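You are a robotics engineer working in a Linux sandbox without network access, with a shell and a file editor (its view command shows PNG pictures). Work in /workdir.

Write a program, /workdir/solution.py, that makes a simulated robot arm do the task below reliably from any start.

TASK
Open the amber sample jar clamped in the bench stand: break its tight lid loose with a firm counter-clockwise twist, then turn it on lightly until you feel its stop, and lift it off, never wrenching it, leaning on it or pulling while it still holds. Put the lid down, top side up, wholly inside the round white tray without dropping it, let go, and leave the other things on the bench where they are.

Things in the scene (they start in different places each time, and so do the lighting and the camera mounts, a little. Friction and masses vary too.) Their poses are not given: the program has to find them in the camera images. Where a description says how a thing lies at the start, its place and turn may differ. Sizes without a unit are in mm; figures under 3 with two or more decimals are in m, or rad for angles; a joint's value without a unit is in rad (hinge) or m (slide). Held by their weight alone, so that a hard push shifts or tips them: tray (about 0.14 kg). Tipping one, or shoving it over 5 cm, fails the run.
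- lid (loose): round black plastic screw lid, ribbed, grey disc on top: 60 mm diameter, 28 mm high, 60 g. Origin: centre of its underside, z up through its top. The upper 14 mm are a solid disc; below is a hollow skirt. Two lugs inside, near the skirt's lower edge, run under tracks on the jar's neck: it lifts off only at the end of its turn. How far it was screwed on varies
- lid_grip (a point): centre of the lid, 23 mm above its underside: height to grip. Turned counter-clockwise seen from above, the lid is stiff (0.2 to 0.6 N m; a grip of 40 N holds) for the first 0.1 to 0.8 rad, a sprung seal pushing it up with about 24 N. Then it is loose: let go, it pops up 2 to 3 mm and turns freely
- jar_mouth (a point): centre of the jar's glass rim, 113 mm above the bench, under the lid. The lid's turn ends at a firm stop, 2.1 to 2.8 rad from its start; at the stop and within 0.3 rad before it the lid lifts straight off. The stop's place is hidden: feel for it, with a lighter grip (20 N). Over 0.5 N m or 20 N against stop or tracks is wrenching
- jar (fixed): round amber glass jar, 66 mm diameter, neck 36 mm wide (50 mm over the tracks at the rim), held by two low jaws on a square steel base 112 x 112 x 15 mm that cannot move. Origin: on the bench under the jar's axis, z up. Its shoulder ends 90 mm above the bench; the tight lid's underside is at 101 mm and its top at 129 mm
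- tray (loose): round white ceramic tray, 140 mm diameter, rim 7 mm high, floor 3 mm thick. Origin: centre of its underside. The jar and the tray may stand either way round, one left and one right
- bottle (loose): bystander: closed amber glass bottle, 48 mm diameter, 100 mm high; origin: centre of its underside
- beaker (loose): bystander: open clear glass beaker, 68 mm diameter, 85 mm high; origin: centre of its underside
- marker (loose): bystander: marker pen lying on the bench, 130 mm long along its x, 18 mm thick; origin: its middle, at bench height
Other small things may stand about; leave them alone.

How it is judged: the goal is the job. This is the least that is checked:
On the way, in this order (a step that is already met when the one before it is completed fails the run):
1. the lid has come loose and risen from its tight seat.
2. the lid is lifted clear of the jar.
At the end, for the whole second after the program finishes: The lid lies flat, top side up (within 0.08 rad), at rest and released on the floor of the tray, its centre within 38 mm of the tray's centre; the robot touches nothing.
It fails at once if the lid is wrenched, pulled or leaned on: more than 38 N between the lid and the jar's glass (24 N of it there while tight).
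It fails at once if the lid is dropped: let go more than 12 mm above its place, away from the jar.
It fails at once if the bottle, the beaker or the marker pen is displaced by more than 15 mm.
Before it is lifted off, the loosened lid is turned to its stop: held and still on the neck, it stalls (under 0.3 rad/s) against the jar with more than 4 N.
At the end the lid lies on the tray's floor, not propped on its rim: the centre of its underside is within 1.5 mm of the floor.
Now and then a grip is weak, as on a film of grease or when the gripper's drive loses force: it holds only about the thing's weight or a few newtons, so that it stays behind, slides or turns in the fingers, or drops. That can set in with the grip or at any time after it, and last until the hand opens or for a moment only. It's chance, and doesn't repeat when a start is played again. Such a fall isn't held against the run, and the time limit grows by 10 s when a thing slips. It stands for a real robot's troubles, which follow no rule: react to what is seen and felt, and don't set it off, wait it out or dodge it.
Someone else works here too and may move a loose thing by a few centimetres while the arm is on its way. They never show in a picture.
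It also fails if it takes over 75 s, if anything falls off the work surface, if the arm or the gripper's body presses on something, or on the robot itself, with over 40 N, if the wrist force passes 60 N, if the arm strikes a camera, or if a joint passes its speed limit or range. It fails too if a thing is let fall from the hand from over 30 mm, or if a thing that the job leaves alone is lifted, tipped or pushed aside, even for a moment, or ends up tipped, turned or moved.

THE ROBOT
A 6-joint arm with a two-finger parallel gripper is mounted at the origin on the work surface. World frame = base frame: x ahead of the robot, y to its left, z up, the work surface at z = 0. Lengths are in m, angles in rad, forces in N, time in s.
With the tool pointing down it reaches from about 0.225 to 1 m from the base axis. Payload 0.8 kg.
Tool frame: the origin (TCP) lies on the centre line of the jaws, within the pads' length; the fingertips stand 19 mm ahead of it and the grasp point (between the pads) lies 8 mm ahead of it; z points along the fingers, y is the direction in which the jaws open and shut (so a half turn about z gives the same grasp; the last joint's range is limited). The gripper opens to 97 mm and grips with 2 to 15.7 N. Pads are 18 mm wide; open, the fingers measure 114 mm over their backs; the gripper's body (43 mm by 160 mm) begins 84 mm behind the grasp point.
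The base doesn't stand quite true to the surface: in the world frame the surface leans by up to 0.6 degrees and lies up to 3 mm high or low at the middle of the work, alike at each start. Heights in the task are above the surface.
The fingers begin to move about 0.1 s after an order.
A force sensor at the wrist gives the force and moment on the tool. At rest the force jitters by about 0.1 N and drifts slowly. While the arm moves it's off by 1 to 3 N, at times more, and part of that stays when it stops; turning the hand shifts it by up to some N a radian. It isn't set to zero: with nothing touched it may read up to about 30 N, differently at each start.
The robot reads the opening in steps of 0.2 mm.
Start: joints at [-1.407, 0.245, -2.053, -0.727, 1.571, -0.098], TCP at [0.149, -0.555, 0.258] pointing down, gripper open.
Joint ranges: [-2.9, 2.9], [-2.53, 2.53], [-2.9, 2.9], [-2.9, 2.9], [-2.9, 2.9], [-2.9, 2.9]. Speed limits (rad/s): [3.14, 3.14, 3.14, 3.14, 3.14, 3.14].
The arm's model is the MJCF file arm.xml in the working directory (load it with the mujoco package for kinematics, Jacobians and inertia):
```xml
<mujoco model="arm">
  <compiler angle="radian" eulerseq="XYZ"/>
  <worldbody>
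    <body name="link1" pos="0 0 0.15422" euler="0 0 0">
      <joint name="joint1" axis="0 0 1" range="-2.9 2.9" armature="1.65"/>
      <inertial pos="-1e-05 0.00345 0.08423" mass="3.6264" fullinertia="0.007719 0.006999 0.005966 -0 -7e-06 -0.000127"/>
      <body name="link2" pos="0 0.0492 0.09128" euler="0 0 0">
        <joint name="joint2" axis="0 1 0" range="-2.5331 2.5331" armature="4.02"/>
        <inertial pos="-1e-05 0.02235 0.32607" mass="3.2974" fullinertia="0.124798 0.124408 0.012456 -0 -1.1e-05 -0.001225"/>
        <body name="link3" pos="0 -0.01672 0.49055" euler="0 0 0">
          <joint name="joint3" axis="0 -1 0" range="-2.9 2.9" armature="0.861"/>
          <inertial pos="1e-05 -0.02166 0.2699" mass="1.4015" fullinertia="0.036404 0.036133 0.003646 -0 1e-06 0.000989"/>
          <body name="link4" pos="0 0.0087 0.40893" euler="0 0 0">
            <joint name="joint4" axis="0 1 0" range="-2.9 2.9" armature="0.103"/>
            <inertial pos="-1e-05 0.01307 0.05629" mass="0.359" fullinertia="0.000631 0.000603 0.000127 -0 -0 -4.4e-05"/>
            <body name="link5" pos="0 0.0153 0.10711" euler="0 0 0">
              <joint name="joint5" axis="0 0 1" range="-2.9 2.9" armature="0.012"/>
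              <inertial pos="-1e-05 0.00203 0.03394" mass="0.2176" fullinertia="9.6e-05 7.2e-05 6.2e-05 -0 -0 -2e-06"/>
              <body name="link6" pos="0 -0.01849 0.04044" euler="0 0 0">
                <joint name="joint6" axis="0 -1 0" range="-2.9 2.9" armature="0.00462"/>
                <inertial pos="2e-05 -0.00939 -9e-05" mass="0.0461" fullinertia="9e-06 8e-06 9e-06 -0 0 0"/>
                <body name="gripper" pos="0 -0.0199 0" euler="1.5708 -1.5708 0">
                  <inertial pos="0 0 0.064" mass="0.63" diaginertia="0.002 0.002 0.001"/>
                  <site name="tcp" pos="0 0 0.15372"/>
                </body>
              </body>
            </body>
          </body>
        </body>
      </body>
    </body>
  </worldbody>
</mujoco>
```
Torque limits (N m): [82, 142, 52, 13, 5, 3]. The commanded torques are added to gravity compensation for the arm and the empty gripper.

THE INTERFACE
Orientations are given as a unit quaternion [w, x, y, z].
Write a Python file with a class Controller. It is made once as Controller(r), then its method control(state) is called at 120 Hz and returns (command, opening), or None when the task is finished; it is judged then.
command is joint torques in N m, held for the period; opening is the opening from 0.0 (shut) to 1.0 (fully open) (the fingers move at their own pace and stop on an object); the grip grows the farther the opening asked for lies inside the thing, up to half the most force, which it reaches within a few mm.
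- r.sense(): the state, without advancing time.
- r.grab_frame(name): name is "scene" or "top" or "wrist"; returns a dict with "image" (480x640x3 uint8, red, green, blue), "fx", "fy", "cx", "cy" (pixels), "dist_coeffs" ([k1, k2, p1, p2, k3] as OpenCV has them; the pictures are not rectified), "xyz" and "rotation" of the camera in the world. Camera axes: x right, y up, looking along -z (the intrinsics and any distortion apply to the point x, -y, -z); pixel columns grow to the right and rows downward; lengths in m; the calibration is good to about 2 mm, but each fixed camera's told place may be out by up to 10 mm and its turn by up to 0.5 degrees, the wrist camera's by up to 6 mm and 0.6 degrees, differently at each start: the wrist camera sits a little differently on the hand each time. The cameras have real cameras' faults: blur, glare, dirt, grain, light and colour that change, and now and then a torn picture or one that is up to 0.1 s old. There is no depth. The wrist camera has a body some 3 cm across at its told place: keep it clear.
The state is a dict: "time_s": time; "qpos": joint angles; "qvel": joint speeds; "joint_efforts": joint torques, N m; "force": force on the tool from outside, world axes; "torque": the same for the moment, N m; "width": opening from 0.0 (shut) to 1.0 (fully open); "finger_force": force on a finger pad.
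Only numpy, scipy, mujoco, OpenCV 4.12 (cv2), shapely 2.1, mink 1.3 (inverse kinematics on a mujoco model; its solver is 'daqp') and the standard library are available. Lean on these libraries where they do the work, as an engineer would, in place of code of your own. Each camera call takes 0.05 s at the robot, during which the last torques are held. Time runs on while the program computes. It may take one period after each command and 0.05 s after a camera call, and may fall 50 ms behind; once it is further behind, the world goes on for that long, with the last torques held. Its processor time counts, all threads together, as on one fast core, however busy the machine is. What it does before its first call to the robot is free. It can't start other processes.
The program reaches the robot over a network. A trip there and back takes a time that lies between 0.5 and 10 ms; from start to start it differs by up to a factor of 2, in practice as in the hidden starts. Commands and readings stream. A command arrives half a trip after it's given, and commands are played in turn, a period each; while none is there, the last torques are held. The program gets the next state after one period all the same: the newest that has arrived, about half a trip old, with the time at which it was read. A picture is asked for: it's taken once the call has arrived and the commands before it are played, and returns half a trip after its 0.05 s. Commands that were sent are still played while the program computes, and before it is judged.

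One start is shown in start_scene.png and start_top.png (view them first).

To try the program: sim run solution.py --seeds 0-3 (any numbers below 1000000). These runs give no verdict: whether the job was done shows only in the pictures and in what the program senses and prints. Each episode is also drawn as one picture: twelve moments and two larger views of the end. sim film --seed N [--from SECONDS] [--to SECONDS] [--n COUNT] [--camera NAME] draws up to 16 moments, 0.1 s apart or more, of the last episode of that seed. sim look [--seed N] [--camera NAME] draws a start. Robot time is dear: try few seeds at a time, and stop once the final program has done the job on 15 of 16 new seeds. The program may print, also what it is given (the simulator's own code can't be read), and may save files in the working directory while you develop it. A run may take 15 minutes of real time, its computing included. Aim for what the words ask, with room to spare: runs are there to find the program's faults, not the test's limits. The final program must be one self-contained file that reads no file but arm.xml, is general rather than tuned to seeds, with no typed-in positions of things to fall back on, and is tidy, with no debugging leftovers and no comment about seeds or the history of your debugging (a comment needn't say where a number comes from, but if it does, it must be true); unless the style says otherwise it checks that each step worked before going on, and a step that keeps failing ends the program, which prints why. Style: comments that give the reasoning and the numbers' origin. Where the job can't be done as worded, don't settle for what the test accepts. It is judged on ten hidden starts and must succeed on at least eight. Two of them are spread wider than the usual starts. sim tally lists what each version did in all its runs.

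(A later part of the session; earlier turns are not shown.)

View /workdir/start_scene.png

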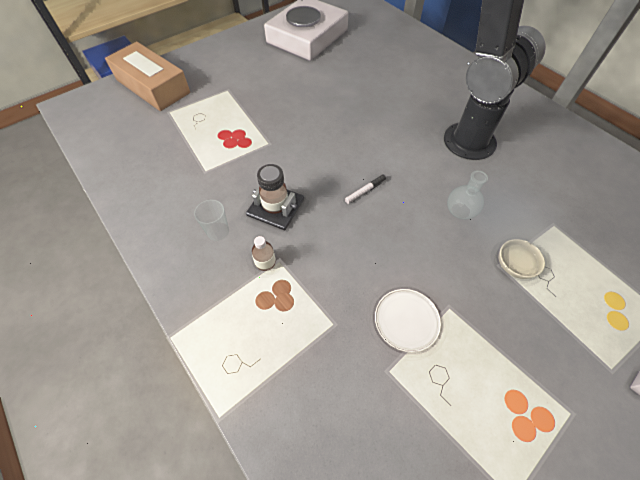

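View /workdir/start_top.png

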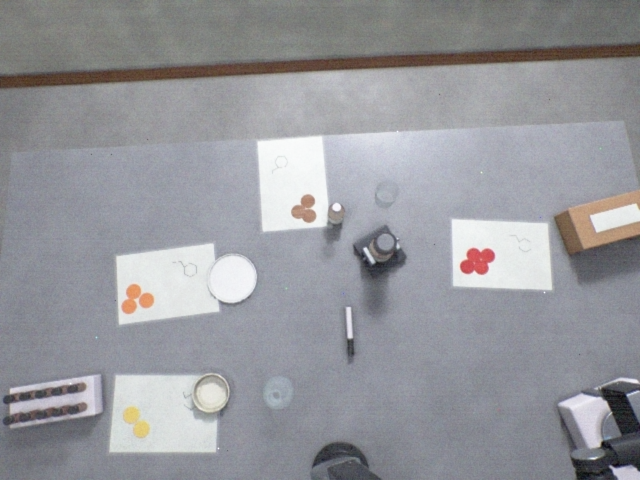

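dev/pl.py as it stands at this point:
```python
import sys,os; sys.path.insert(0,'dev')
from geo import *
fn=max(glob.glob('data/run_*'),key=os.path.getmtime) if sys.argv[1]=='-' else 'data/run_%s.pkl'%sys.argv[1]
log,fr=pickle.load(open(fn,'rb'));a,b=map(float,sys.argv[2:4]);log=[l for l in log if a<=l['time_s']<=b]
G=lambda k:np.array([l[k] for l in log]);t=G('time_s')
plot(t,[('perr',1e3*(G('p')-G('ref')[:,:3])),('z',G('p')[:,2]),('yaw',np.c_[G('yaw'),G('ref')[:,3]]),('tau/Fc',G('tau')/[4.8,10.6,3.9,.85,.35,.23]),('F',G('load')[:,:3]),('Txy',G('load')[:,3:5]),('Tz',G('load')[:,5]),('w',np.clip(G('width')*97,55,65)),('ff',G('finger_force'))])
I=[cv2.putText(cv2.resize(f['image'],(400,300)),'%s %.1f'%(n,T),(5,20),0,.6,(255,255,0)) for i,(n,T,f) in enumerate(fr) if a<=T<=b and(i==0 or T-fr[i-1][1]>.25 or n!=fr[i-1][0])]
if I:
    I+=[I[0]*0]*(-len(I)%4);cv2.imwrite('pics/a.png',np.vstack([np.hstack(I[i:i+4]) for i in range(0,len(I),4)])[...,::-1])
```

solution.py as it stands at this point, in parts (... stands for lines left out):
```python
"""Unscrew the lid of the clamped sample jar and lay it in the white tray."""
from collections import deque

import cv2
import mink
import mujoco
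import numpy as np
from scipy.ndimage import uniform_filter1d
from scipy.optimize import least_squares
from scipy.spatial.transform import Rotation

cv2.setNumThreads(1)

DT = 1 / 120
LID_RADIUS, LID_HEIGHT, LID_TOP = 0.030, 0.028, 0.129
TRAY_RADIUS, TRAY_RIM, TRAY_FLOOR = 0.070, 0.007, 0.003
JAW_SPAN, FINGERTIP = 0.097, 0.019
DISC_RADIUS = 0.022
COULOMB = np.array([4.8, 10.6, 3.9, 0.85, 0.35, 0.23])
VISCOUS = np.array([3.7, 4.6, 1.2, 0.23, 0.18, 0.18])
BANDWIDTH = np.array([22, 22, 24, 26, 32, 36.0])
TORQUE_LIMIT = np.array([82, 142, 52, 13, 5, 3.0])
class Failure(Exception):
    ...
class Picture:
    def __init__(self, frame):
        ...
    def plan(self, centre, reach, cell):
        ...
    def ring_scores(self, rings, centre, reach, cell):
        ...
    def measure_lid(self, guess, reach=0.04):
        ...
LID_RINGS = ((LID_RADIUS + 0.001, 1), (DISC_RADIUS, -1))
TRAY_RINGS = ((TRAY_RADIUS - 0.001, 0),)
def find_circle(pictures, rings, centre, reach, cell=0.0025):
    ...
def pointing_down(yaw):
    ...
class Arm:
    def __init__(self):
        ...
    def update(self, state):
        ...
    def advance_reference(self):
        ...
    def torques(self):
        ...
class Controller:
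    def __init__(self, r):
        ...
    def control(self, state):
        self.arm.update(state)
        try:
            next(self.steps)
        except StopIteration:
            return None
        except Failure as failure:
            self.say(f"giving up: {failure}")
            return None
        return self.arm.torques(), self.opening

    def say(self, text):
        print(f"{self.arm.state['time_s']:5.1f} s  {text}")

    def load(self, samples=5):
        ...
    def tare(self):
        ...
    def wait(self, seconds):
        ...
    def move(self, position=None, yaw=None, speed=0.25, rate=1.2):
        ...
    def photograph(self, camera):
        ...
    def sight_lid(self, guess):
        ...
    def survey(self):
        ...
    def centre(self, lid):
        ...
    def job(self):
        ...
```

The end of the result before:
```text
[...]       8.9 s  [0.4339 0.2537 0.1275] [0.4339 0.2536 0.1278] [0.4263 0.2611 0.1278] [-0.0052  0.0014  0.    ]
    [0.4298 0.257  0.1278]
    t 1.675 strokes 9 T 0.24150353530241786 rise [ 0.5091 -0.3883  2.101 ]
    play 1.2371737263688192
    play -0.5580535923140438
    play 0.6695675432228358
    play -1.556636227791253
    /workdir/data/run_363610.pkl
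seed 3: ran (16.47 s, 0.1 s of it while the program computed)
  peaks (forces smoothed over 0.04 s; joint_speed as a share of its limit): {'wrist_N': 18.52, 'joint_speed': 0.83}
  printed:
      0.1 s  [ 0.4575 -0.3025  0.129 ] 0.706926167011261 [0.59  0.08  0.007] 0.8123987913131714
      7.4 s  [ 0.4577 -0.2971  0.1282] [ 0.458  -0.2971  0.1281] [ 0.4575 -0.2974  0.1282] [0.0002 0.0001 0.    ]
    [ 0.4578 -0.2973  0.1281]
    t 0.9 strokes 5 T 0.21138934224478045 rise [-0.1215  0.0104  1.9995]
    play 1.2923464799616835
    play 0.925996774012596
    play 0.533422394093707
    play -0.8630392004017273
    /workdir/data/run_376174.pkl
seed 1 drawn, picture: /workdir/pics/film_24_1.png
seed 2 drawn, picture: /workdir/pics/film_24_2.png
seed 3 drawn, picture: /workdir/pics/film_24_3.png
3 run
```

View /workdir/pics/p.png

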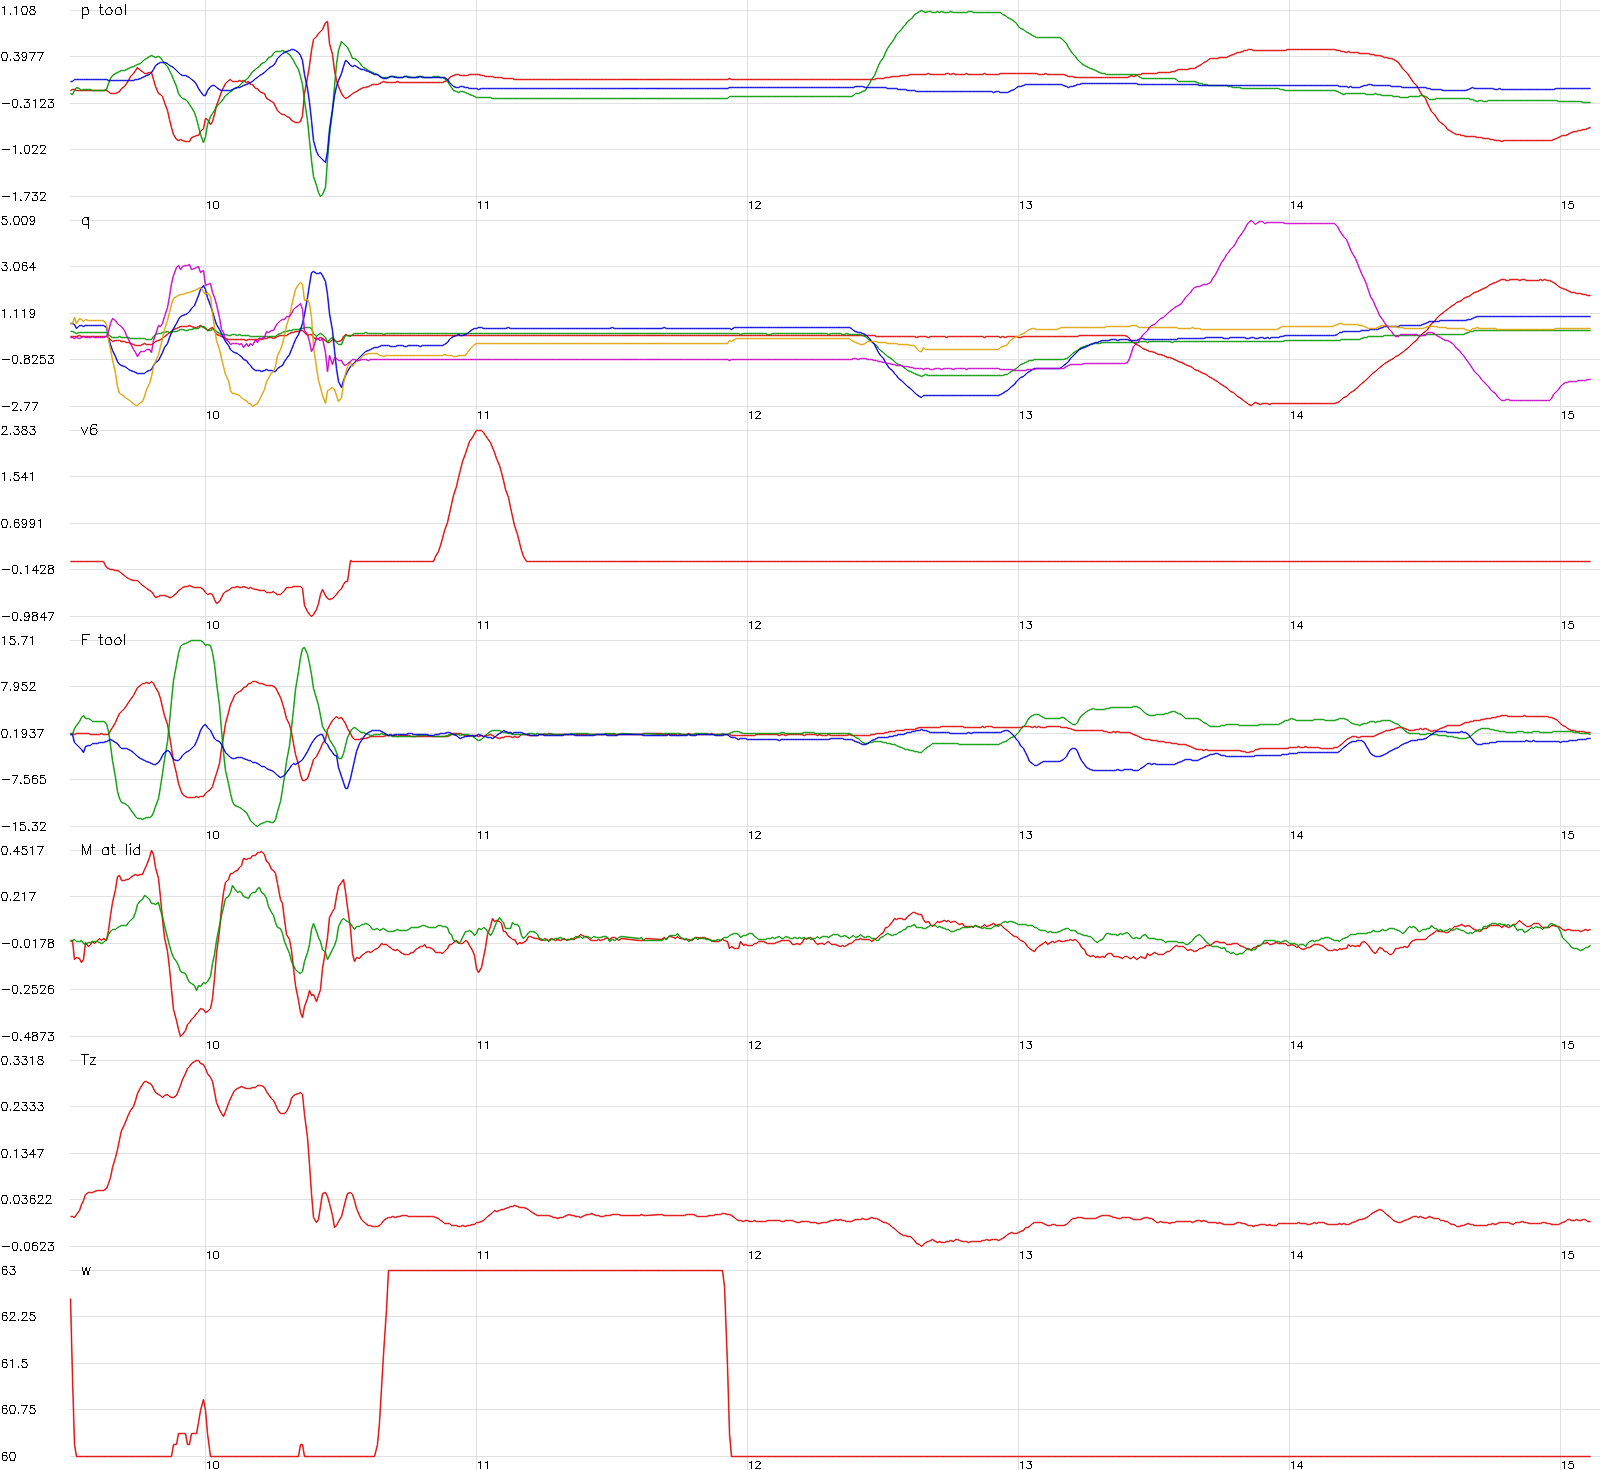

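```bash
cd /workdir; cp solution.py dev/proto.py; cat > solution.py <<'E'
"""Unscrew the lid of the clamped sample jar and lay it in the white tray.

The fixed cameras find lid and tray roughly, the wrist camera finds them finely, and the wrist's
force sensor feels the lid come loose, meet its stop and land in the tray.

The task assumes grips of 40 N and 20 N, but this hand gives 7.85 N a pad, and its pads slide
round the lid at 0.25 to 0.29 N m (measured), short of what a tight lid can need. Pressing down
would unload the seal, but leaning on the lid is forbidden. So the hand sways sideways by under
a millimetre while it twists, which walks the lid round: see Controller.twist_and_sway.

Units are m, rad, N and s. A lid's position is the centre of its top face. Every action is a
generator that yields once per control period.
"""
from collections import deque

import cv2
import mink
import mujoco
import numpy as np
from scipy.ndimage import map_coordinates, uniform_filter1d
from scipy.optimize import least_squares
from scipy.spatial.transform import Rotation

cv2.setNumThreads(1)  # The time of all threads counts, so more of them gain nothing.

DT = 1 / 120
UP = np.array([0.0, 0.0, 1.0])

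# Figures from the description of the task and the robot.
LID_RADIUS, LID_HEIGHT, LID_TOP = 0.030, 0.028, 0.129
JAR_RADIUS = 0.033
TRAY_RADIUS, TRAY_RIM, TRAY_FLOOR = 0.070, 0.007, 0.003
JAW_SPAN, FINGERTIP = 0.097, 0.019
HAND_HALF_SIZE = np.array([0.0215, 0.080])
NEAREST_REACH = 0.225
TORQUE_LIMIT = np.array([82, 142, 52, 13, 5, 3.0])

# The grey disc on the lid, measured in wrist pictures taken from two heights.
DISC_RADIUS = 0.022
# Circular edges that identify a thing: radius, and brighter outside (1), inside (-1) or either (0).
DISC_RINGS = ((DISC_RADIUS, -1),)
LID_RINGS = DISC_RINGS + ((LID_RADIUS + 0.001, 1),)
TRAY_RINGS = ((TRAY_RADIUS - 0.001, 0),)  # Either: the tray may stand on white paper.

# Joint friction, fitted to free moves of the arm; joint 5's is an estimate from its neighbours.
COULOMB = np.array([4.8, 10.6, 3.9, 0.85, 0.35, 0.23])
VISCOUS = np.array([3.7, 4.6, 1.2, 0.23, 0.18, 0.18])
# Servo bandwidth in rad/s, kept low by up to 20 ms of network and sampling delay.
BANDWIDTH = np.array([22, 22, 24, 26, 32, 36.0])
# Joint errors not worth fighting static friction for: each is about 0.1 mm at the pads.
TOLERANCE = np.array([2, 2, 2, 5, 8, 30]) * 1e-4

# Fingertips 17 mm below the lid's top: the pads cover its solid 14 mm, and stay off the tray's
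# floor even if the wrist camera's height is out by its full 6 mm.
GRIP_OFFSET = (FINGERTIP - 0.017) * UP
GRIPPING = 0.053 / JAW_SPAN  # Far enough inside the lid for all the force there is.
RELEASED = 0.080 / JAW_SPAN  # 10 mm clear on each side, and still inside the tray's rim.
HALF_SWEEP = 1.65            # Joint 6 works within this of its middle: over half a turn in all.
LOOKOUT_HEIGHT = 0.22        # Fingertips 70 mm above the closed jar.
ATTEMPTS = 6                 # A weak grip can spoil any one try, and sometimes the next too.


class Failure(Exception):
    """A step has kept failing; the message says which."""


# ---------------------------------------------------------------------------------- vision

class Picture:
    """A camera frame. Things stand at known heights, so it is searched in plan views."""

    def __init__(self, frame):
        self.grey = cv2.cvtColor(frame["image"], cv2.COLOR_RGB2GRAY).astype(np.float32)
        self.eye = np.asarray(frame["xyz"], float)
        rotation = Rotation.from_quat(frame["rotation"], scalar_first=True)
        self.axes = rotation.as_matrix() * [1, -1, -1]  # OpenCV's: y down, z ahead.
        self.matrix = np.array([[frame["fx"], 0, frame["cx"]], [0, frame["fy"], frame["cy"]], [0, 0, 1]])
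        self.distortion = np.asarray(frame["dist_coeffs"], float)

    def plan(self, centre, reach, cell):
        """The level plane through centre, to scale: columns along x, rows along y."""
        n = round(reach / cell)
        corner = np.asarray(centre) - [n * cell, n * cell, 0]
        cell_to_ray = self.axes.T @ np.column_stack([[cell, 0, 0], [0, cell, 0], corner - self.eye])
        u, v = cv2.initUndistortRectifyMap(self.matrix, self.distortion, np.linalg.inv(cell_to_ray),
                                           np.eye(3), (2 * n + 1, 2 * n + 1), cv2.CV_32FC1)
        return cv2.remap(self.grey, u, v, cv2.INTER_LINEAR, borderMode=cv2.BORDER_REPLICATE)

    def edges(self, centre, reach, cell):
        """Edge directions in the plan view. Any clear edge has length 1, whatever the light."""
        level = np.log(cv2.GaussianBlur(self.plan(centre, reach, cell), (0, 0), 0.7) + 15)
        gx, gy = (cv2.Sobel(level, cv2.CV_32F, dx, 1 - dx, scale=1 / 8) for dx in (1, 0))
        size = np.sqrt(gx * gx + gy * gy + 0.015 ** 2)  # Under 1.5 % a cell is taken for grain.
        return gx / size, gy / size

    def ring_scores(self, rings, centre, reach, cell):
        """For each cell, the share (up to 1) of the rings about it that show as edges."""
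        gx, gy = self.edges(centre, reach, cell)
        total = np.zeros_like(gx)
        for radius, polarity in rings:
            n = int(radius / cell) + 3
            y, x = np.mgrid[-n:n + 1, -n:n + 1]
            weight = np.exp(-0.5 * ((np.hypot(x, y) - radius / cell) / 0.6) ** 2)
            weight /= weight.sum()
            angle = np.arctan2(y, x)
            if polarity:
                a, b = polarity * gx, polarity * gy
            else:  # Doubling the angles makes opposite directions count alike.
                a, b, angle = gx * gx - gy * gy, 2 * gx * gy, 2 * angle
            total += cv2.filter2D(a, -1, weight * np.cos(angle)) + cv2.filter2D(b, -1, weight * np.sin(angle))
        return total / len(rings)

    def measure_lid(self, guess, reach=0.04):
        """The lid within reach of guess, from a circle fitted to its grey disc; None if unseen."""
        centre, _ = find_circle([self], DISC_RINGS, guess, reach, cell=0.0015)
        cell, n, rays = 0.0002, 160, 90
        polar = cv2.warpPolar(self.plan(centre, n * cell, cell), (2 * n, rays), (n, n), n,
                              cv2.INTER_LINEAR | cv2.WARP_FILL_OUTLIERS)
        slope = np.gradient(cv2.GaussianBlur(polar, (21, 1), 4), axis=1)
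        radii = np.arange(2 * n) * cell / 2
        near = abs(radii - DISC_RADIUS) < 0.0045  # Stops short of the lid's own outline.
        angles = np.arange(rays) * 2 * np.pi / rays
        lengths = radii[near][slope[:, near].argmin(axis=1)]
        edge = lengths[:, None] * np.column_stack([np.cos(angles), np.sin(angles)])
        fit = least_squares(lambda c: np.linalg.norm(edge - c[:2], axis=1) - c[2],
                            [0, 0, np.median(lengths)], loss="cauchy", f_scale=3e-4, max_nfev=25)
        if np.mean(abs(fit.fun) < 0.0007) < 0.7:
            return None
        # The disc's apparent size tells how far along the line of sight it really is.
        return self.eye + (centre + [*fit.x[:2], 0] - self.eye) * DISC_RADIUS / fit.x[2]

    def measure_tray(self, guess):
        """The tray, which may have been moved some centimetres from guess; None if unseen."""
        centre, score = find_circle([self], TRAY_RINGS, guess, 0.08, cell=0.002)
        return centre if score > 0.35 else None  # The fingers and the held lid hide part of the rim.


def find_circle(pictures, rings, centre, reach, cell=0.0025):
    """The place within reach of centre, and level with it, that best shows rings; and its score.

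    The first picture gives the place. Others confirm it within 30 mm, which allows for the
    errors in the told poses of two fixed cameras.
    """
    span = reach + max(radius for radius, _ in rings)
    maps = [picture.ring_scores(rings, centre, span, cell) for picture in pictures]
    slack = cv2.getStructuringElement(cv2.MORPH_ELLIPSE, (2 * round(0.03 / cell) + 1,) * 2)
    score = (maps[0] + sum(cv2.dilate(other, slack) for other in maps[1:])) / len(maps)
    dy, dx = (np.indices(score.shape) - len(score) // 2) * cell
    score[(np.hypot(dx, dy) > reach) | (np.hypot(centre[0] + dx, centre[1] + dy) < NEAREST_REACH)] = -1
    best = np.unravel_index(score.argmax(), score.shape)
    return np.asarray(centre) + [dx[best], dy[best], 0], score[best]


# ------------------------------------------------------------------------------------- arm

def pointing_down(yaw):
    """The tool's axes, as columns, when it points down with its x axis at yaw."""
    c, s = np.cos(yaw), np.sin(yaw)
    return np.array([[c, s, 0], [s, -c, 0], [0, 0, -1.0]])


def bearing(point):
    """Direction from the base: near enough the yaw that puts joint 6 at its middle there."""
    return np.arctan2(point[1], point[0])


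def apart(a, b):
    """Distance seen from above."""
    return np.hypot(a[0] - b[0], a[1] - b[1])


class Arm:
    """Torque servo that keeps the tool pointing down at goal = (x, y, z, yaw)."""

    def __init__(self):
        self.model = mujoco.MjModel.from_xml_path("arm.xml")
        self.data = mujoco.MjData(self.model)
        self.reference = mink.Configuration(self.model)
        self.task = mink.FrameTask("tcp", "site", position_cost=1.0, orientation_cost=1.0)
        self.task.set_target_from_configuration(self.reference)
        mink.solve_ik(self.reference, [self.task], DT, "daqp", 1e-6)  # Warm up while time is free.
        self.inertia = np.zeros((6, 6))
        self.jacobian = np.zeros((3, 6))
        self.integral = np.zeros(6)
        self.speed = np.zeros(6)
        self.readings = deque(maxlen=30)  # Raw force and moment.
        self.state = self.position = self.axes = self.yaw = self.goal = None
        self.push = np.zeros(3)  # Force the tool is to exert, on top of the servo's.
        self.parked = False      # No torque at all: joint friction holds a resting arm still.

    def update(self, state):
        self.state = state
        self.data.qpos[:] = state["qpos"]
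        mujoco.mj_forward(self.model, self.data)
        tcp = self.data.site("tcp")
        mujoco.mj_fullM(self.model, self.data, self.inertia)
        mujoco.mj_jacSite(self.model, self.data, self.jacobian, None, tcp.id)
        self.position, self.axes = tcp.xpos.copy(), tcp.xmat.reshape(3, 3).copy()
        self.yaw = state["qpos"][0] - state["qpos"][5]  # True when pointing down, and never wraps.
        self.readings.append(np.r_[state["force"], state["torque"]])
        if self.goal is None:
            self.goal = np.r_[self.position, self.yaw]
            self.reference.update(state["qpos"])
            self.advance_reference()

    def advance_reference(self):
        rotation = mink.SO3.from_matrix(pointing_down(self.goal[3]))
        self.task.set_target(mink.SE3.from_rotation_and_translation(rotation, self.goal[:3]))
        speed = mink.solve_ik(self.reference, [self.task], DT, "daqp", 1e-6)
        self.reference.integrate_inplace(speed, DT)
        return speed

    def torques(self):
        """PID scaled by inertia, with inertia, friction and the wanted push fed forward."""
        error = self.reference.q - self.speed * DT / 2 - self.state["qpos"]
        speed = self.advance_reference()
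        acceleration = np.clip((speed - self.speed) / DT, -5, 5)
        self.speed = speed
        if self.parked:
            return np.zeros(6)
        mass = np.diag(self.inertia)
        spring = mass * BANDWIDTH ** 2 * error
        damper = 1.4 * mass * BANDWIDTH * (speed - self.state["qvel"])
        unsettled = (abs(error) > TOLERANCE) | (abs(speed) > 1e-3)
        self.integral = np.clip(self.integral + 4 * DT * spring * unsettled, -0.7 * COULOMB, 0.7 * COULOMB)
        # Only 80 % of dry friction is cancelled: more than all of it would make a joint chatter.
        friction = 0.8 * COULOMB * np.clip((speed / 12 + error / 3) / TOLERANCE, -1, 1) + VISCOUS * speed
        torque = (self.inertia @ acceleration + spring + damper + self.integral + friction
                  + self.push @ self.jacobian)
        return np.clip(torque, -0.9 * TORQUE_LIMIT, 0.9 * TORQUE_LIMIT)


# ------------------------------------------------------------------------------------- job

class Controller:
    def __init__(self, r):
        self.robot = r
        self.arm = Arm()
        self.opening = 1.0
        self.zero = np.zeros(6)          # The force sensor's offset, and
        self.drift = None                # its change with yaw: a row of yaws, six of readings.
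        self.camera_error = np.zeros(3)  # The wrist camera's error, in tool axes.
        self.home = None                 # The start pose, which hides nothing from the cameras.
        self.seat = None                 # The lid's position while tight.
        self.tray = None                 # The centre of the tray's rim.
        self.steps = self.job()

    def control(self, state):
        self.arm.update(state)
        try:
            next(self.steps)
        except StopIteration:
            return None
        except Failure as failure:
            self.say(f"giving up: {failure}")
            return None
        return self.arm.torques(), self.opening

    def say(self, text):
        print(f"{self.arm.state['time_s']:5.1f} s  {text}")

    def job(self):
        self.home = self.arm.goal.copy()
        lid = yield from self.survey("the jar's lid", LID_RINGS, LID_TOP)
        self.tray = yield from self.survey("the tray", TRAY_RINGS, TRAY_RIM)
        yield from self.centre_on_jar(lid)
        self.tray[2] = self.bench + TRAY_RIM
        lid = yield from self.break_loose()
        # Each round starts from where the lid is seen to be, so it also makes good any slip.
        for _ in range(ATTEMPTS):
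            if self.on_neck(lid):
                yield from self.turn_to_stop()
                yield from self.lift_off()
            else:
                yield from self.pick_up(lid)
            if self.holding():
                yield from self.carry_to_tray()
            lid = yield from self.let_go_and_look()
            if (yield from self.lies_in_tray(lid)):
                return
        raise Failure("the lid could not be brought into the tray")

    # Feeling.

    def load(self, samples=5):
        """Force and moment on the tool from outside, in world axes, over the last samples."""
        wrench = np.mean(list(self.arm.readings)[-samples:], axis=0) - self.zero
        if self.drift is not None:
            wrench -= [np.interp(self.arm.yaw, self.drift[0], row) for row in self.drift[1:]]
        return wrench

    def twist(self, samples=5):
        """The counter-clockwise moment that the hand puts on the lid."""
        return -self.load(samples)[5]

    def tare(self):
        yield from self.wait(0.25)
        self.zero = self.zero + self.load(24)

    def holding(self):
        """Without the lid between them, the fingers close to 7 mm under its diameter."""
        width = self.arm.state["width"] * JAW_SPAN
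        return self.opening == GRIPPING and width > 2 * LID_RADIUS - 0.004

    # Moving.

    def wait(self, seconds):
        for _ in range(round(seconds / DT)):
            yield

    def move(self, position=None, yaw=None, speed=0.3, until=None):
        """Minimum-jerk move at a mean speed. Returns True if until() cut it short."""
        start = self.arm.goal.copy()
        end = np.r_[start[:3] if position is None else position, start[3] if yaw is None else yaw]
        distance = np.linalg.norm((end - start)[:3])
        wrist_turn = abs(end[3] - bearing(end) - start[3] + bearing(start))
        # The root keeps acceleration under 1 m/s^2; 1.1 rad/s peaks at two thirds of the limit.
        duration = max(0.35, distance / speed, 2.5 * np.sqrt(distance), wrist_turn / 1.1)
        for u in np.linspace(0, 1, round(duration / DT))[1:]:
            if until is not None and until():
                return True
            self.arm.goal = start + (end - start) * u ** 3 * (10 - 15 * u + 6 * u * u)
            yield
        return False

    def travel(self, position):
        """Move across the bench, leaving joint 6 as it is."""
        yield from self.move(position, self.arm.goal[3] + bearing(position) - bearing(self.arm.goal))

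    def straddle(self, lid):
        """Lower the open fingers round the lid. Backs off and returns False if they hit anything."""
        yield from self.tare()
        # 6 N is twice the sensor's usual error in motion.
        if (yield from self.move(lid + GRIP_OFFSET, speed=0.05, until=lambda: self.load()[2] > 6)):
            self.say("the fingers met something on the way down")
            yield from self.move(self.arm.goal[:3] + 0.03 * UP)
            return False
        return True

    def give_way(self, axes=(1, 1, 1)):
        """Let the jar guide the hand: yield at 1 mm/s a newton, beyond 1.5 N of sensor error."""
        force = self.load()[:3]
        self.arm.goal[:3] += 0.001 * DT * np.multiply(axes, force - np.clip(force, -1.5, 1.5))

    def set_fingers(self, opening):
        """Allows 0.1 s for the fingers to start, their measured 0.7 s a full stroke, and settling."""
        self.opening = opening
        yield from self.wait(0.25 + 0.7 * abs(opening - self.arm.state["width"]))

    # Looking.

    @property
    def bench(self):
        """The bench's height at the jar, as the wrist camera measures heights."""
        return self.seat[2] - LID_TOP

    def on_neck(self, lid):
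        """A loose lid stands 2 to 3 mm above its seat; one lying on top of the tracks, far more."""
        return apart(lid, self.seat) < 0.005 and abs(lid[2] - self.seat[2]) < 0.006

    def photograph(self, camera):
        """Torques are held during the call and the work on the picture, so the arm is parked."""
        self.arm.parked = True
        yield from self.wait(0.03)
        picture = Picture(self.robot.grab_frame(camera))
        self.arm.parked = False
        return picture

    def survey(self, name, rings, height):
        """Search all the bench in front of the arm with both fixed cameras."""
        if apart(self.arm.goal, self.home) > 0.01:
            yield from self.move([*self.arm.goal[:2], self.home[2]])
            yield from self.travel(self.home[:3])
            yield from self.wait(0.2)
        for _ in range(ATTEMPTS):
            top = yield from self.photograph("top")
            scene = yield from self.photograph("scene")
            place, score = find_circle([top, scene], rings, [0.5, 0, height], 0.52)
            # In sample pictures lids scored from 0.68, trays from 0.8, anything else up to 0.53.
            if score > 0.54:
                return place
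        raise Failure(f"the fixed cameras do not show {name}")

    def sight(self, measure, guess, agreement):
        """Measure with the wrist camera until two pictures agree, as any one may be torn."""
        yield from self.wait(0.25)  # The arm settles, and a picture may be 0.1 s old.
        places = []
        for attempt in range(6):
            place = measure((yield from self.photograph("wrist")), guess)
            if place is not None:
                for other in places:
                    if np.linalg.norm(place - other) < agreement:
                        return (place + other) / 2 - self.arm.axes @ self.camera_error
                places.append(place)
            elif attempt >= 2 and not places:
                break
        return None

    def sight_lid(self, guess):
        """The lid, where it is known to be in view."""
        for _ in range(2):
            lid = yield from self.sight(Picture.measure_lid, guess, 0.001)
            if lid is not None:
                return lid
        raise Failure("the wrist camera does not show the lid, top side up, where it should be")

    def sight_tray(self):
        """Bring the tray's place up to date, as someone may have moved it. True if it was seen."""
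        tray = yield from self.sight(Picture.measure_tray, self.tray, 0.005)
        if tray is not None:
            self.tray[:2] = tray[:2]
        return tray is not None

    # Opening the jar.

    def centre_on_jar(self, lid):
        """Find the jar's axis to a few tenths of a millimetre, and end ready to grip.

        The wrist camera's error turns with the hand, so sightings half a turn apart cancel it.
        The same turn, touching nothing, maps the force sensor's offset: its moment was seen to
        shift by 0.4 N m with yaw, twice what is to be felt at the stop.
        """
        arm = self.arm
        yield from self.move([*lid[:2], LOOKOUT_HEIGHT], bearing(lid) + HALF_SWEEP)
        for _ in range(ATTEMPTS):
            lid = yield from self.sight_lid(lid)
            yield from self.move(lid + 0.035 * UP)
            if (yield from self.straddle(lid)):
                break
        else:
            raise Failure("the fingers cannot get round the lid")
        first, first_axes = (yield from self.sight_lid(lid)), arm.axes
        sweep = []
        for _ in self.move(yaw=bearing(lid) - HALF_SWEEP):
            sweep.append(np.r_[arm.yaw, arm.readings[-1] - self.zero])
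            yield
        self.drift = uniform_filter1d(np.array(sorted(sweep, key=lambda row: row[0])).T, 11)
        self.drift[1:4] = uniform_filter1d(self.drift[1:4], 90)  # Forces are far noisier in motion.
        second, second_axes = (yield from self.sight_lid(lid)), arm.axes
        self.camera_error[:2] = np.linalg.solve((first_axes - second_axes)[:2, :2], (first - second)[:2])
        self.seat = second - second_axes @ self.camera_error

    def wind_back(self):
        """Centre the open hand on the jar, at the clockwise end of its sweep."""
        yield from self.move(self.seat + GRIP_OFFSET, bearing(self.seat) - HALF_SWEEP, speed=0.05)

    def grip_on_jar(self):
        yield from self.wind_back()
        self.opening = RELEASED
        yield from self.tare()
        yield from self.set_fingers(GRIPPING)

    def break_loose(self):
        """Twist until the lid, let go, is seen to have popped up. Returns its position."""
        side_load = 15.5  # Well below the 20 N that count as wrenching.
        for _ in range(ATTEMPTS):
            yield from self.grip_on_jar()
            gave_way = yield from self.twist_and_sway(side_load)
            yield from self.set_fingers(RELEASED)
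            yield from self.wind_back()  # The view in which the seat was measured.
            lid = yield from self.sight_lid(self.seat)
            rise = lid[2] - self.seat[2]
            if rise > 0.0014:  # It pops up at least 2 mm; sightings repeat to about 0.1 mm.
                self.say(f"the lid is loose: it rose {rise * 1000:.1f} mm")
                return lid
            if gave_way:
                self.say("the grip was weak and the lid is still tight")
            else:
                self.say("the lid is still tight after a whole sweep")
                side_load = 17.5  # The fingers are pushed open at about 18 N (measured).
        raise Failure("the lid is too tight for this gripper, short of leaning on it or wrenching it")

    def twist_and_sway(self, side_load):
        """One sweep, the pads sliding round the lid. Returns True once the resistance goes.

        A pure twist has to slide both lugs at once. With a side load the lid can pivot about one
        lug instead, and about that point 15 N at the lugs' radius of some 22 mm add 0.33 N m to
        the pads' own 0.27. Reversing the load pivots it about the other lug, so it walks round.
        This works best across the line of the lugs, which is hidden, but half a turn is sure to
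        pass it. Strokes end 0.6 mm off the axis, inside the lid's play on the neck, so that the
        side load goes into the friction that any twist must overcome and not against the glass.
        """
        arm = self.arm
        centre = arm.goal[:3].copy()
        side, push, offset, elapsed, stroke_time = 1, 0.0, 0.0, 0.0, 0.0
        gave_way = False
        while arm.goal[3] < bearing(self.seat) + HALF_SWEEP and not gave_way:
            arm.goal[3] += 0.55 * DT
            elapsed += DT
            if elapsed > 0.3:  # Twist alone at first: a loose lid or a weak grip is not swayed.
                gave_way = self.twist() < 0.1  # Half of what the least tight lid takes.
                along_pads, across_pads, _ = pointing_down(arm.goal[3]).T
                stroke_time += DT
                if side * (arm.position - centre) @ across_pads > 0.0006 or stroke_time > 0.3:
                    side, stroke_time = -side, 0.0
                # The push swings quickly through the 10 N in which nothing moves, then closes in
                # on the wanted load. Joint friction swallows part of it, hence its higher bound.
                felt = np.linalg.norm(self.load(2)[:2])
                rate = 400 if side * push < 10 else min(80, 20 * (side_load - felt))
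                push = np.clip(push + side * rate * DT, -21, 21)
                offset += np.clip(0.25 * (side * 0.0008 - offset), -0.012 * DT, 0.012 * DT)
                # The loaded pad drags along the lid with about half its normal force (measured).
                arm.push = push * (across_pads - 0.5 * along_pads)
                arm.goal[:3] = centre + offset * across_pads
            yield
        arm.push = np.zeros(3)
        return gave_way

    def turn_to_stop(self):
        """Turn the loose lid until it stalls at its stop, then ease back, still holding it."""
        for _ in range(ATTEMPTS):
            yield from self.grip_on_jar()
            start = self.arm.yaw
            if (yield from self.feel_for_stop()):
                self.say(f"felt the stop after {self.arm.yaw - start:.2f} rad, at {self.twist(24):.2f} N m")
                # Well inside the 0.3 rad in which it lifts off, without rubbing on the stop.
                yield from self.move(yaw=self.arm.yaw - 0.12)
                return
            self.say("no stop felt: the lid must have turned in the fingers")
            yield from self.set_fingers(RELEASED)
        raise Failure("the lid's stop was never felt")

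    def feel_for_stop(self):
        """Turn ever slower as the moment nears 0.19 N m. True if the hand then stays stalled.

        That is about 9 N at the lugs: under half of what counts as wrenching, and under the
        0.25 N m at which the pads slide. The full grip is already lighter than the 20 N asked.
        """
        arm = self.arm
        end = arm.goal[3] + 2.8  # The longest that the lid's whole turn can be.
        stalled = 0.0
        while arm.goal[3] < end:
            twist = self.twist(3)
            arm.goal[3] += DT * np.clip(5 * (0.19 - twist), -0.2, 0.6)
            self.give_way()
            stalled = stalled + DT if twist > 0.14 and abs(arm.state["qvel"][5]) < 0.1 else 0.0
            if stalled > 0.5:
                return True
            yield
        return False

    def lift_off(self):
        """Lift straight up, slowly while the lid is round the neck. Lets go if it still holds."""
        arm = self.arm
        start = arm.goal[:3].copy()
        while arm.goal[2] < start[2] + 0.013 and self.holding():  # The skirt overlaps by 10 mm.
            if self.load()[2] < -4:  # The lid weighs 0.6 N.
                self.say("the lid still holds: not pulling")
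                yield from self.move(start)
                yield from self.set_fingers(RELEASED)
                return
            arm.goal[2] += 0.01 * DT
            self.give_way(axes=(1, 1, 0))
            yield
        # Its underside ends 35 mm above the jar and 48 mm above the bottle.
        yield from self.move([*arm.goal[:2], start[2] + 0.045])
        self.say("the lid is off" if self.holding() else "the lid slipped out while being lifted")

    # Putting the lid away.

    def carry_to_tray(self):
        """Stand the lid in the middle of the tray. Returns early if it slips out on the way."""
        arm = self.arm
        height = arm.goal[2]
        for _ in range(2):
            yield from self.travel([*self.tray[:2], height])
            if not self.holding() or (yield from self.sight_tray()):
                break
            self.tray = yield from self.survey("the tray", TRAY_RINGS, self.tray[2])
        else:
            raise Failure("the wrist camera does not show the tray")
        # The bench's lean leaves the floor's height unsure by 5 mm, so the last 16 mm are felt.
        floor = self.bench + TRAY_FLOOR
        hover = floor + LID_HEIGHT + GRIP_OFFSET[2] + 0.016
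        if self.holding():
            lid = yield from self.sight(Picture.measure_lid, arm.position - GRIP_OFFSET, 0.002)
            # The lid may have slid down the pads: if unseen, allow for their whole length on it.
            hover += FINGERTIP if lid is None else (arm.position - GRIP_OFFSET - lid)[2]
        for _ in range(3):  # Until the tray is seen to be right under the lid.
            if not self.holding():
                break
            yield from self.move([*self.tray[:2], hover])
            yield from self.sight_tray()
            if apart(self.tray, arm.goal) < 0.008:
                break
        yield from self.tare()
        while self.holding():
            if self.load()[2] > 2:
                return
            if arm.goal[2] - FINGERTIP < floor - 0.012:
                raise Failure("the tray's floor was not felt")
            arm.goal[2] -= 0.012 * DT
            yield
        self.say("the lid slipped out on the way")

    def let_go_and_look(self):
        """Open, rise, and find the lid: on the jar, in the tray or on the bench."""
        arm = self.arm
        yield from self.set_fingers(RELEASED)
        yield from self.move([*arm.goal[:2], self.seat[2] + 0.06])  # Fingertips clear of the jar.
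        if apart(arm.goal, self.seat) < 0.02:
            lid = yield from self.sight(Picture.measure_lid, self.seat + 0.006 * UP, 0.002)
            if lid is not None:
                return lid
        lying = self.bench + LID_HEIGHT + TRAY_FLOOR / 2
        yield from self.wait(0.2)
        picture = yield from self.photograph("wrist")
        guess, _ = find_circle([picture], LID_RINGS, [*arm.goal[:2], lying], 0.15, cell=0.002)
        lid = yield from self.sight(Picture.measure_lid, guess, 0.003)
        if lid is not None and abs(lid[2] - lying) < 0.015:  # Else a disc of some other size.
            return lid
        return (yield from self.survey("the fallen lid, top side up", LID_RINGS, lying))

    def lies_in_tray(self, lid):
        if apart(lid, self.tray) > TRAY_RADIUS:
            return False
        if apart(self.arm.goal, self.tray) > TRAY_RADIUS:
            yield from self.travel([*self.tray[:2], LOOKOUT_HEIGHT])
            lid = yield from self.sight_lid(lid)
        yield from self.sight_tray()
        # 38 mm are allowed. Within 28 mm it is clear of the rim, so it can only be lying flat.
        if apart(lid, self.tray) > 0.028:
            return False
        self.say(f"done: the lid lies top side up, {apart(lid, self.tray) * 1000:.0f} mm from the tray's centre")
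        return True

    def pick_up(self, lid):
        """Take up a lid that has fallen, and raise it to carrying height."""
        height = self.seat[2] + 0.06
        yield from self.move([*lid[:2], height], bearing(lid))
        lid = yield from self.sight_lid(lid)
        yaw = self.clearest_yaw((yield from self.photograph("wrist")), lid)
        yield from self.move([*lid[:2], height], yaw)
        yield from self.move(lid + 0.04 * UP)
        lid = yield from self.sight_lid(lid)
        yield from self.move(lid + 0.03 * UP)
        if (yield from self.straddle(lid)):
            yield from self.set_fingers(GRIPPING)
            yield from self.move([*lid[:2], height])
        self.say("picked the lid up again" if self.holding() else "failed to pick the lid up")

    def clearest_yaw(self, picture, lid):
        """The yaw with the fewest edges where the fingers come down, and the hand clear of the jar."""
        cell, n = 0.002, 45
        clutter = cv2.blur(np.hypot(*picture.edges(lid - 0.015 * UP, n * cell, cell)) ** 4, (13, 13))

        def cost(yaw):
            axes = pointing_down(yaw)[:2, :2]
            fingers = n + np.outer(axes[:, 1], [-0.052, 0.052]) / cell
            beyond_hand = np.maximum(abs((self.seat - lid)[:2] @ axes) - HAND_HALF_SIZE, 0)
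            overlap = max(0, JAR_RADIUS + 0.015 - np.linalg.norm(beyond_hand))
            return map_coordinates(clutter, fingers[::-1], order=1).sum() + 1000 * overlap

        return min(bearing(lid) + np.linspace(-np.pi / 2, np.pi / 2, 19), key=cost)
E
cat > dev/go.sh <<'E'
cd /workdir; cat solution.py dev/log.py $2 > dev/t.py; sim run dev/t.py --seeds $1 | sed 's/(forces smoothed.*limit)//'
E
bash dev/go.sh 4-6; python dev/pl.py 350535 8 99
```

View /workdir/pics/p.png

View /workdir/pics/a.png

```text
seed 4: ran (39.32 s, 0.12 s of it while the program computed)
  peaks : {'wrist_N': 16.3, 'joint_speed': 0.66}
  printed:
     15.8 s  the grip was weak and the lid is still tight
     18.3 s  the grip was weak and the lid is still tight
     20.9 s  the lid is loose: it rose 2.0 mm
     25.7 s  felt the stop after 1.90 rad, at 0.20 N m
     27.8 s  the lid is off
     37.9 s  done: the lid lies top side up, 1 mm from the tray's centre
    /workdir/data/run_350535.pkl
seed 5: ran (36.45 s, 0.1 s of it while the program computed)
  peaks : {'wrist_N': 18.37, 'joint_speed': 0.66}
  printed:
     16.9 s  the grip was weak and the lid is still tight
     19.4 s  the lid is loose: it rose 2.0 mm
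     24.1 s  felt the stop after 1.89 rad, at 0.20 N m
     26.2 s  the lid is off
     35.0 s  done: the lid lies top side up, 8 mm from the tray's centre
    /workdir/data/run_360668.pkl
seed 6: ran (36.53 s, 0.17 s of it while the program computed)
  peaks : {'wrist_N': 16.4, 'joint_speed': 0.66}
  printed:
     11.1 s  the grip was weak and the lid is still tight
     17.8 s  the grip was weak and the lid is still tight
     20.3 s  the lid is loose: it rose 2.0 mm
     25.1 s  felt the stop after 1.87 rad, at 0.20 N m
     27.2 s  the lid is off
     35.0 s  done: the lid lies top side up, 2 mm from the tray's centre
    /workdir/data/run_386076.pkl
seed 4 drawn, picture: /workdir/pics/film_27_4.png
seed 5 drawn, picture: /workdir/pics/film_27_5.png
seed 6 drawn, picture: /workdir/pics/film_27_6.png
3 run
```

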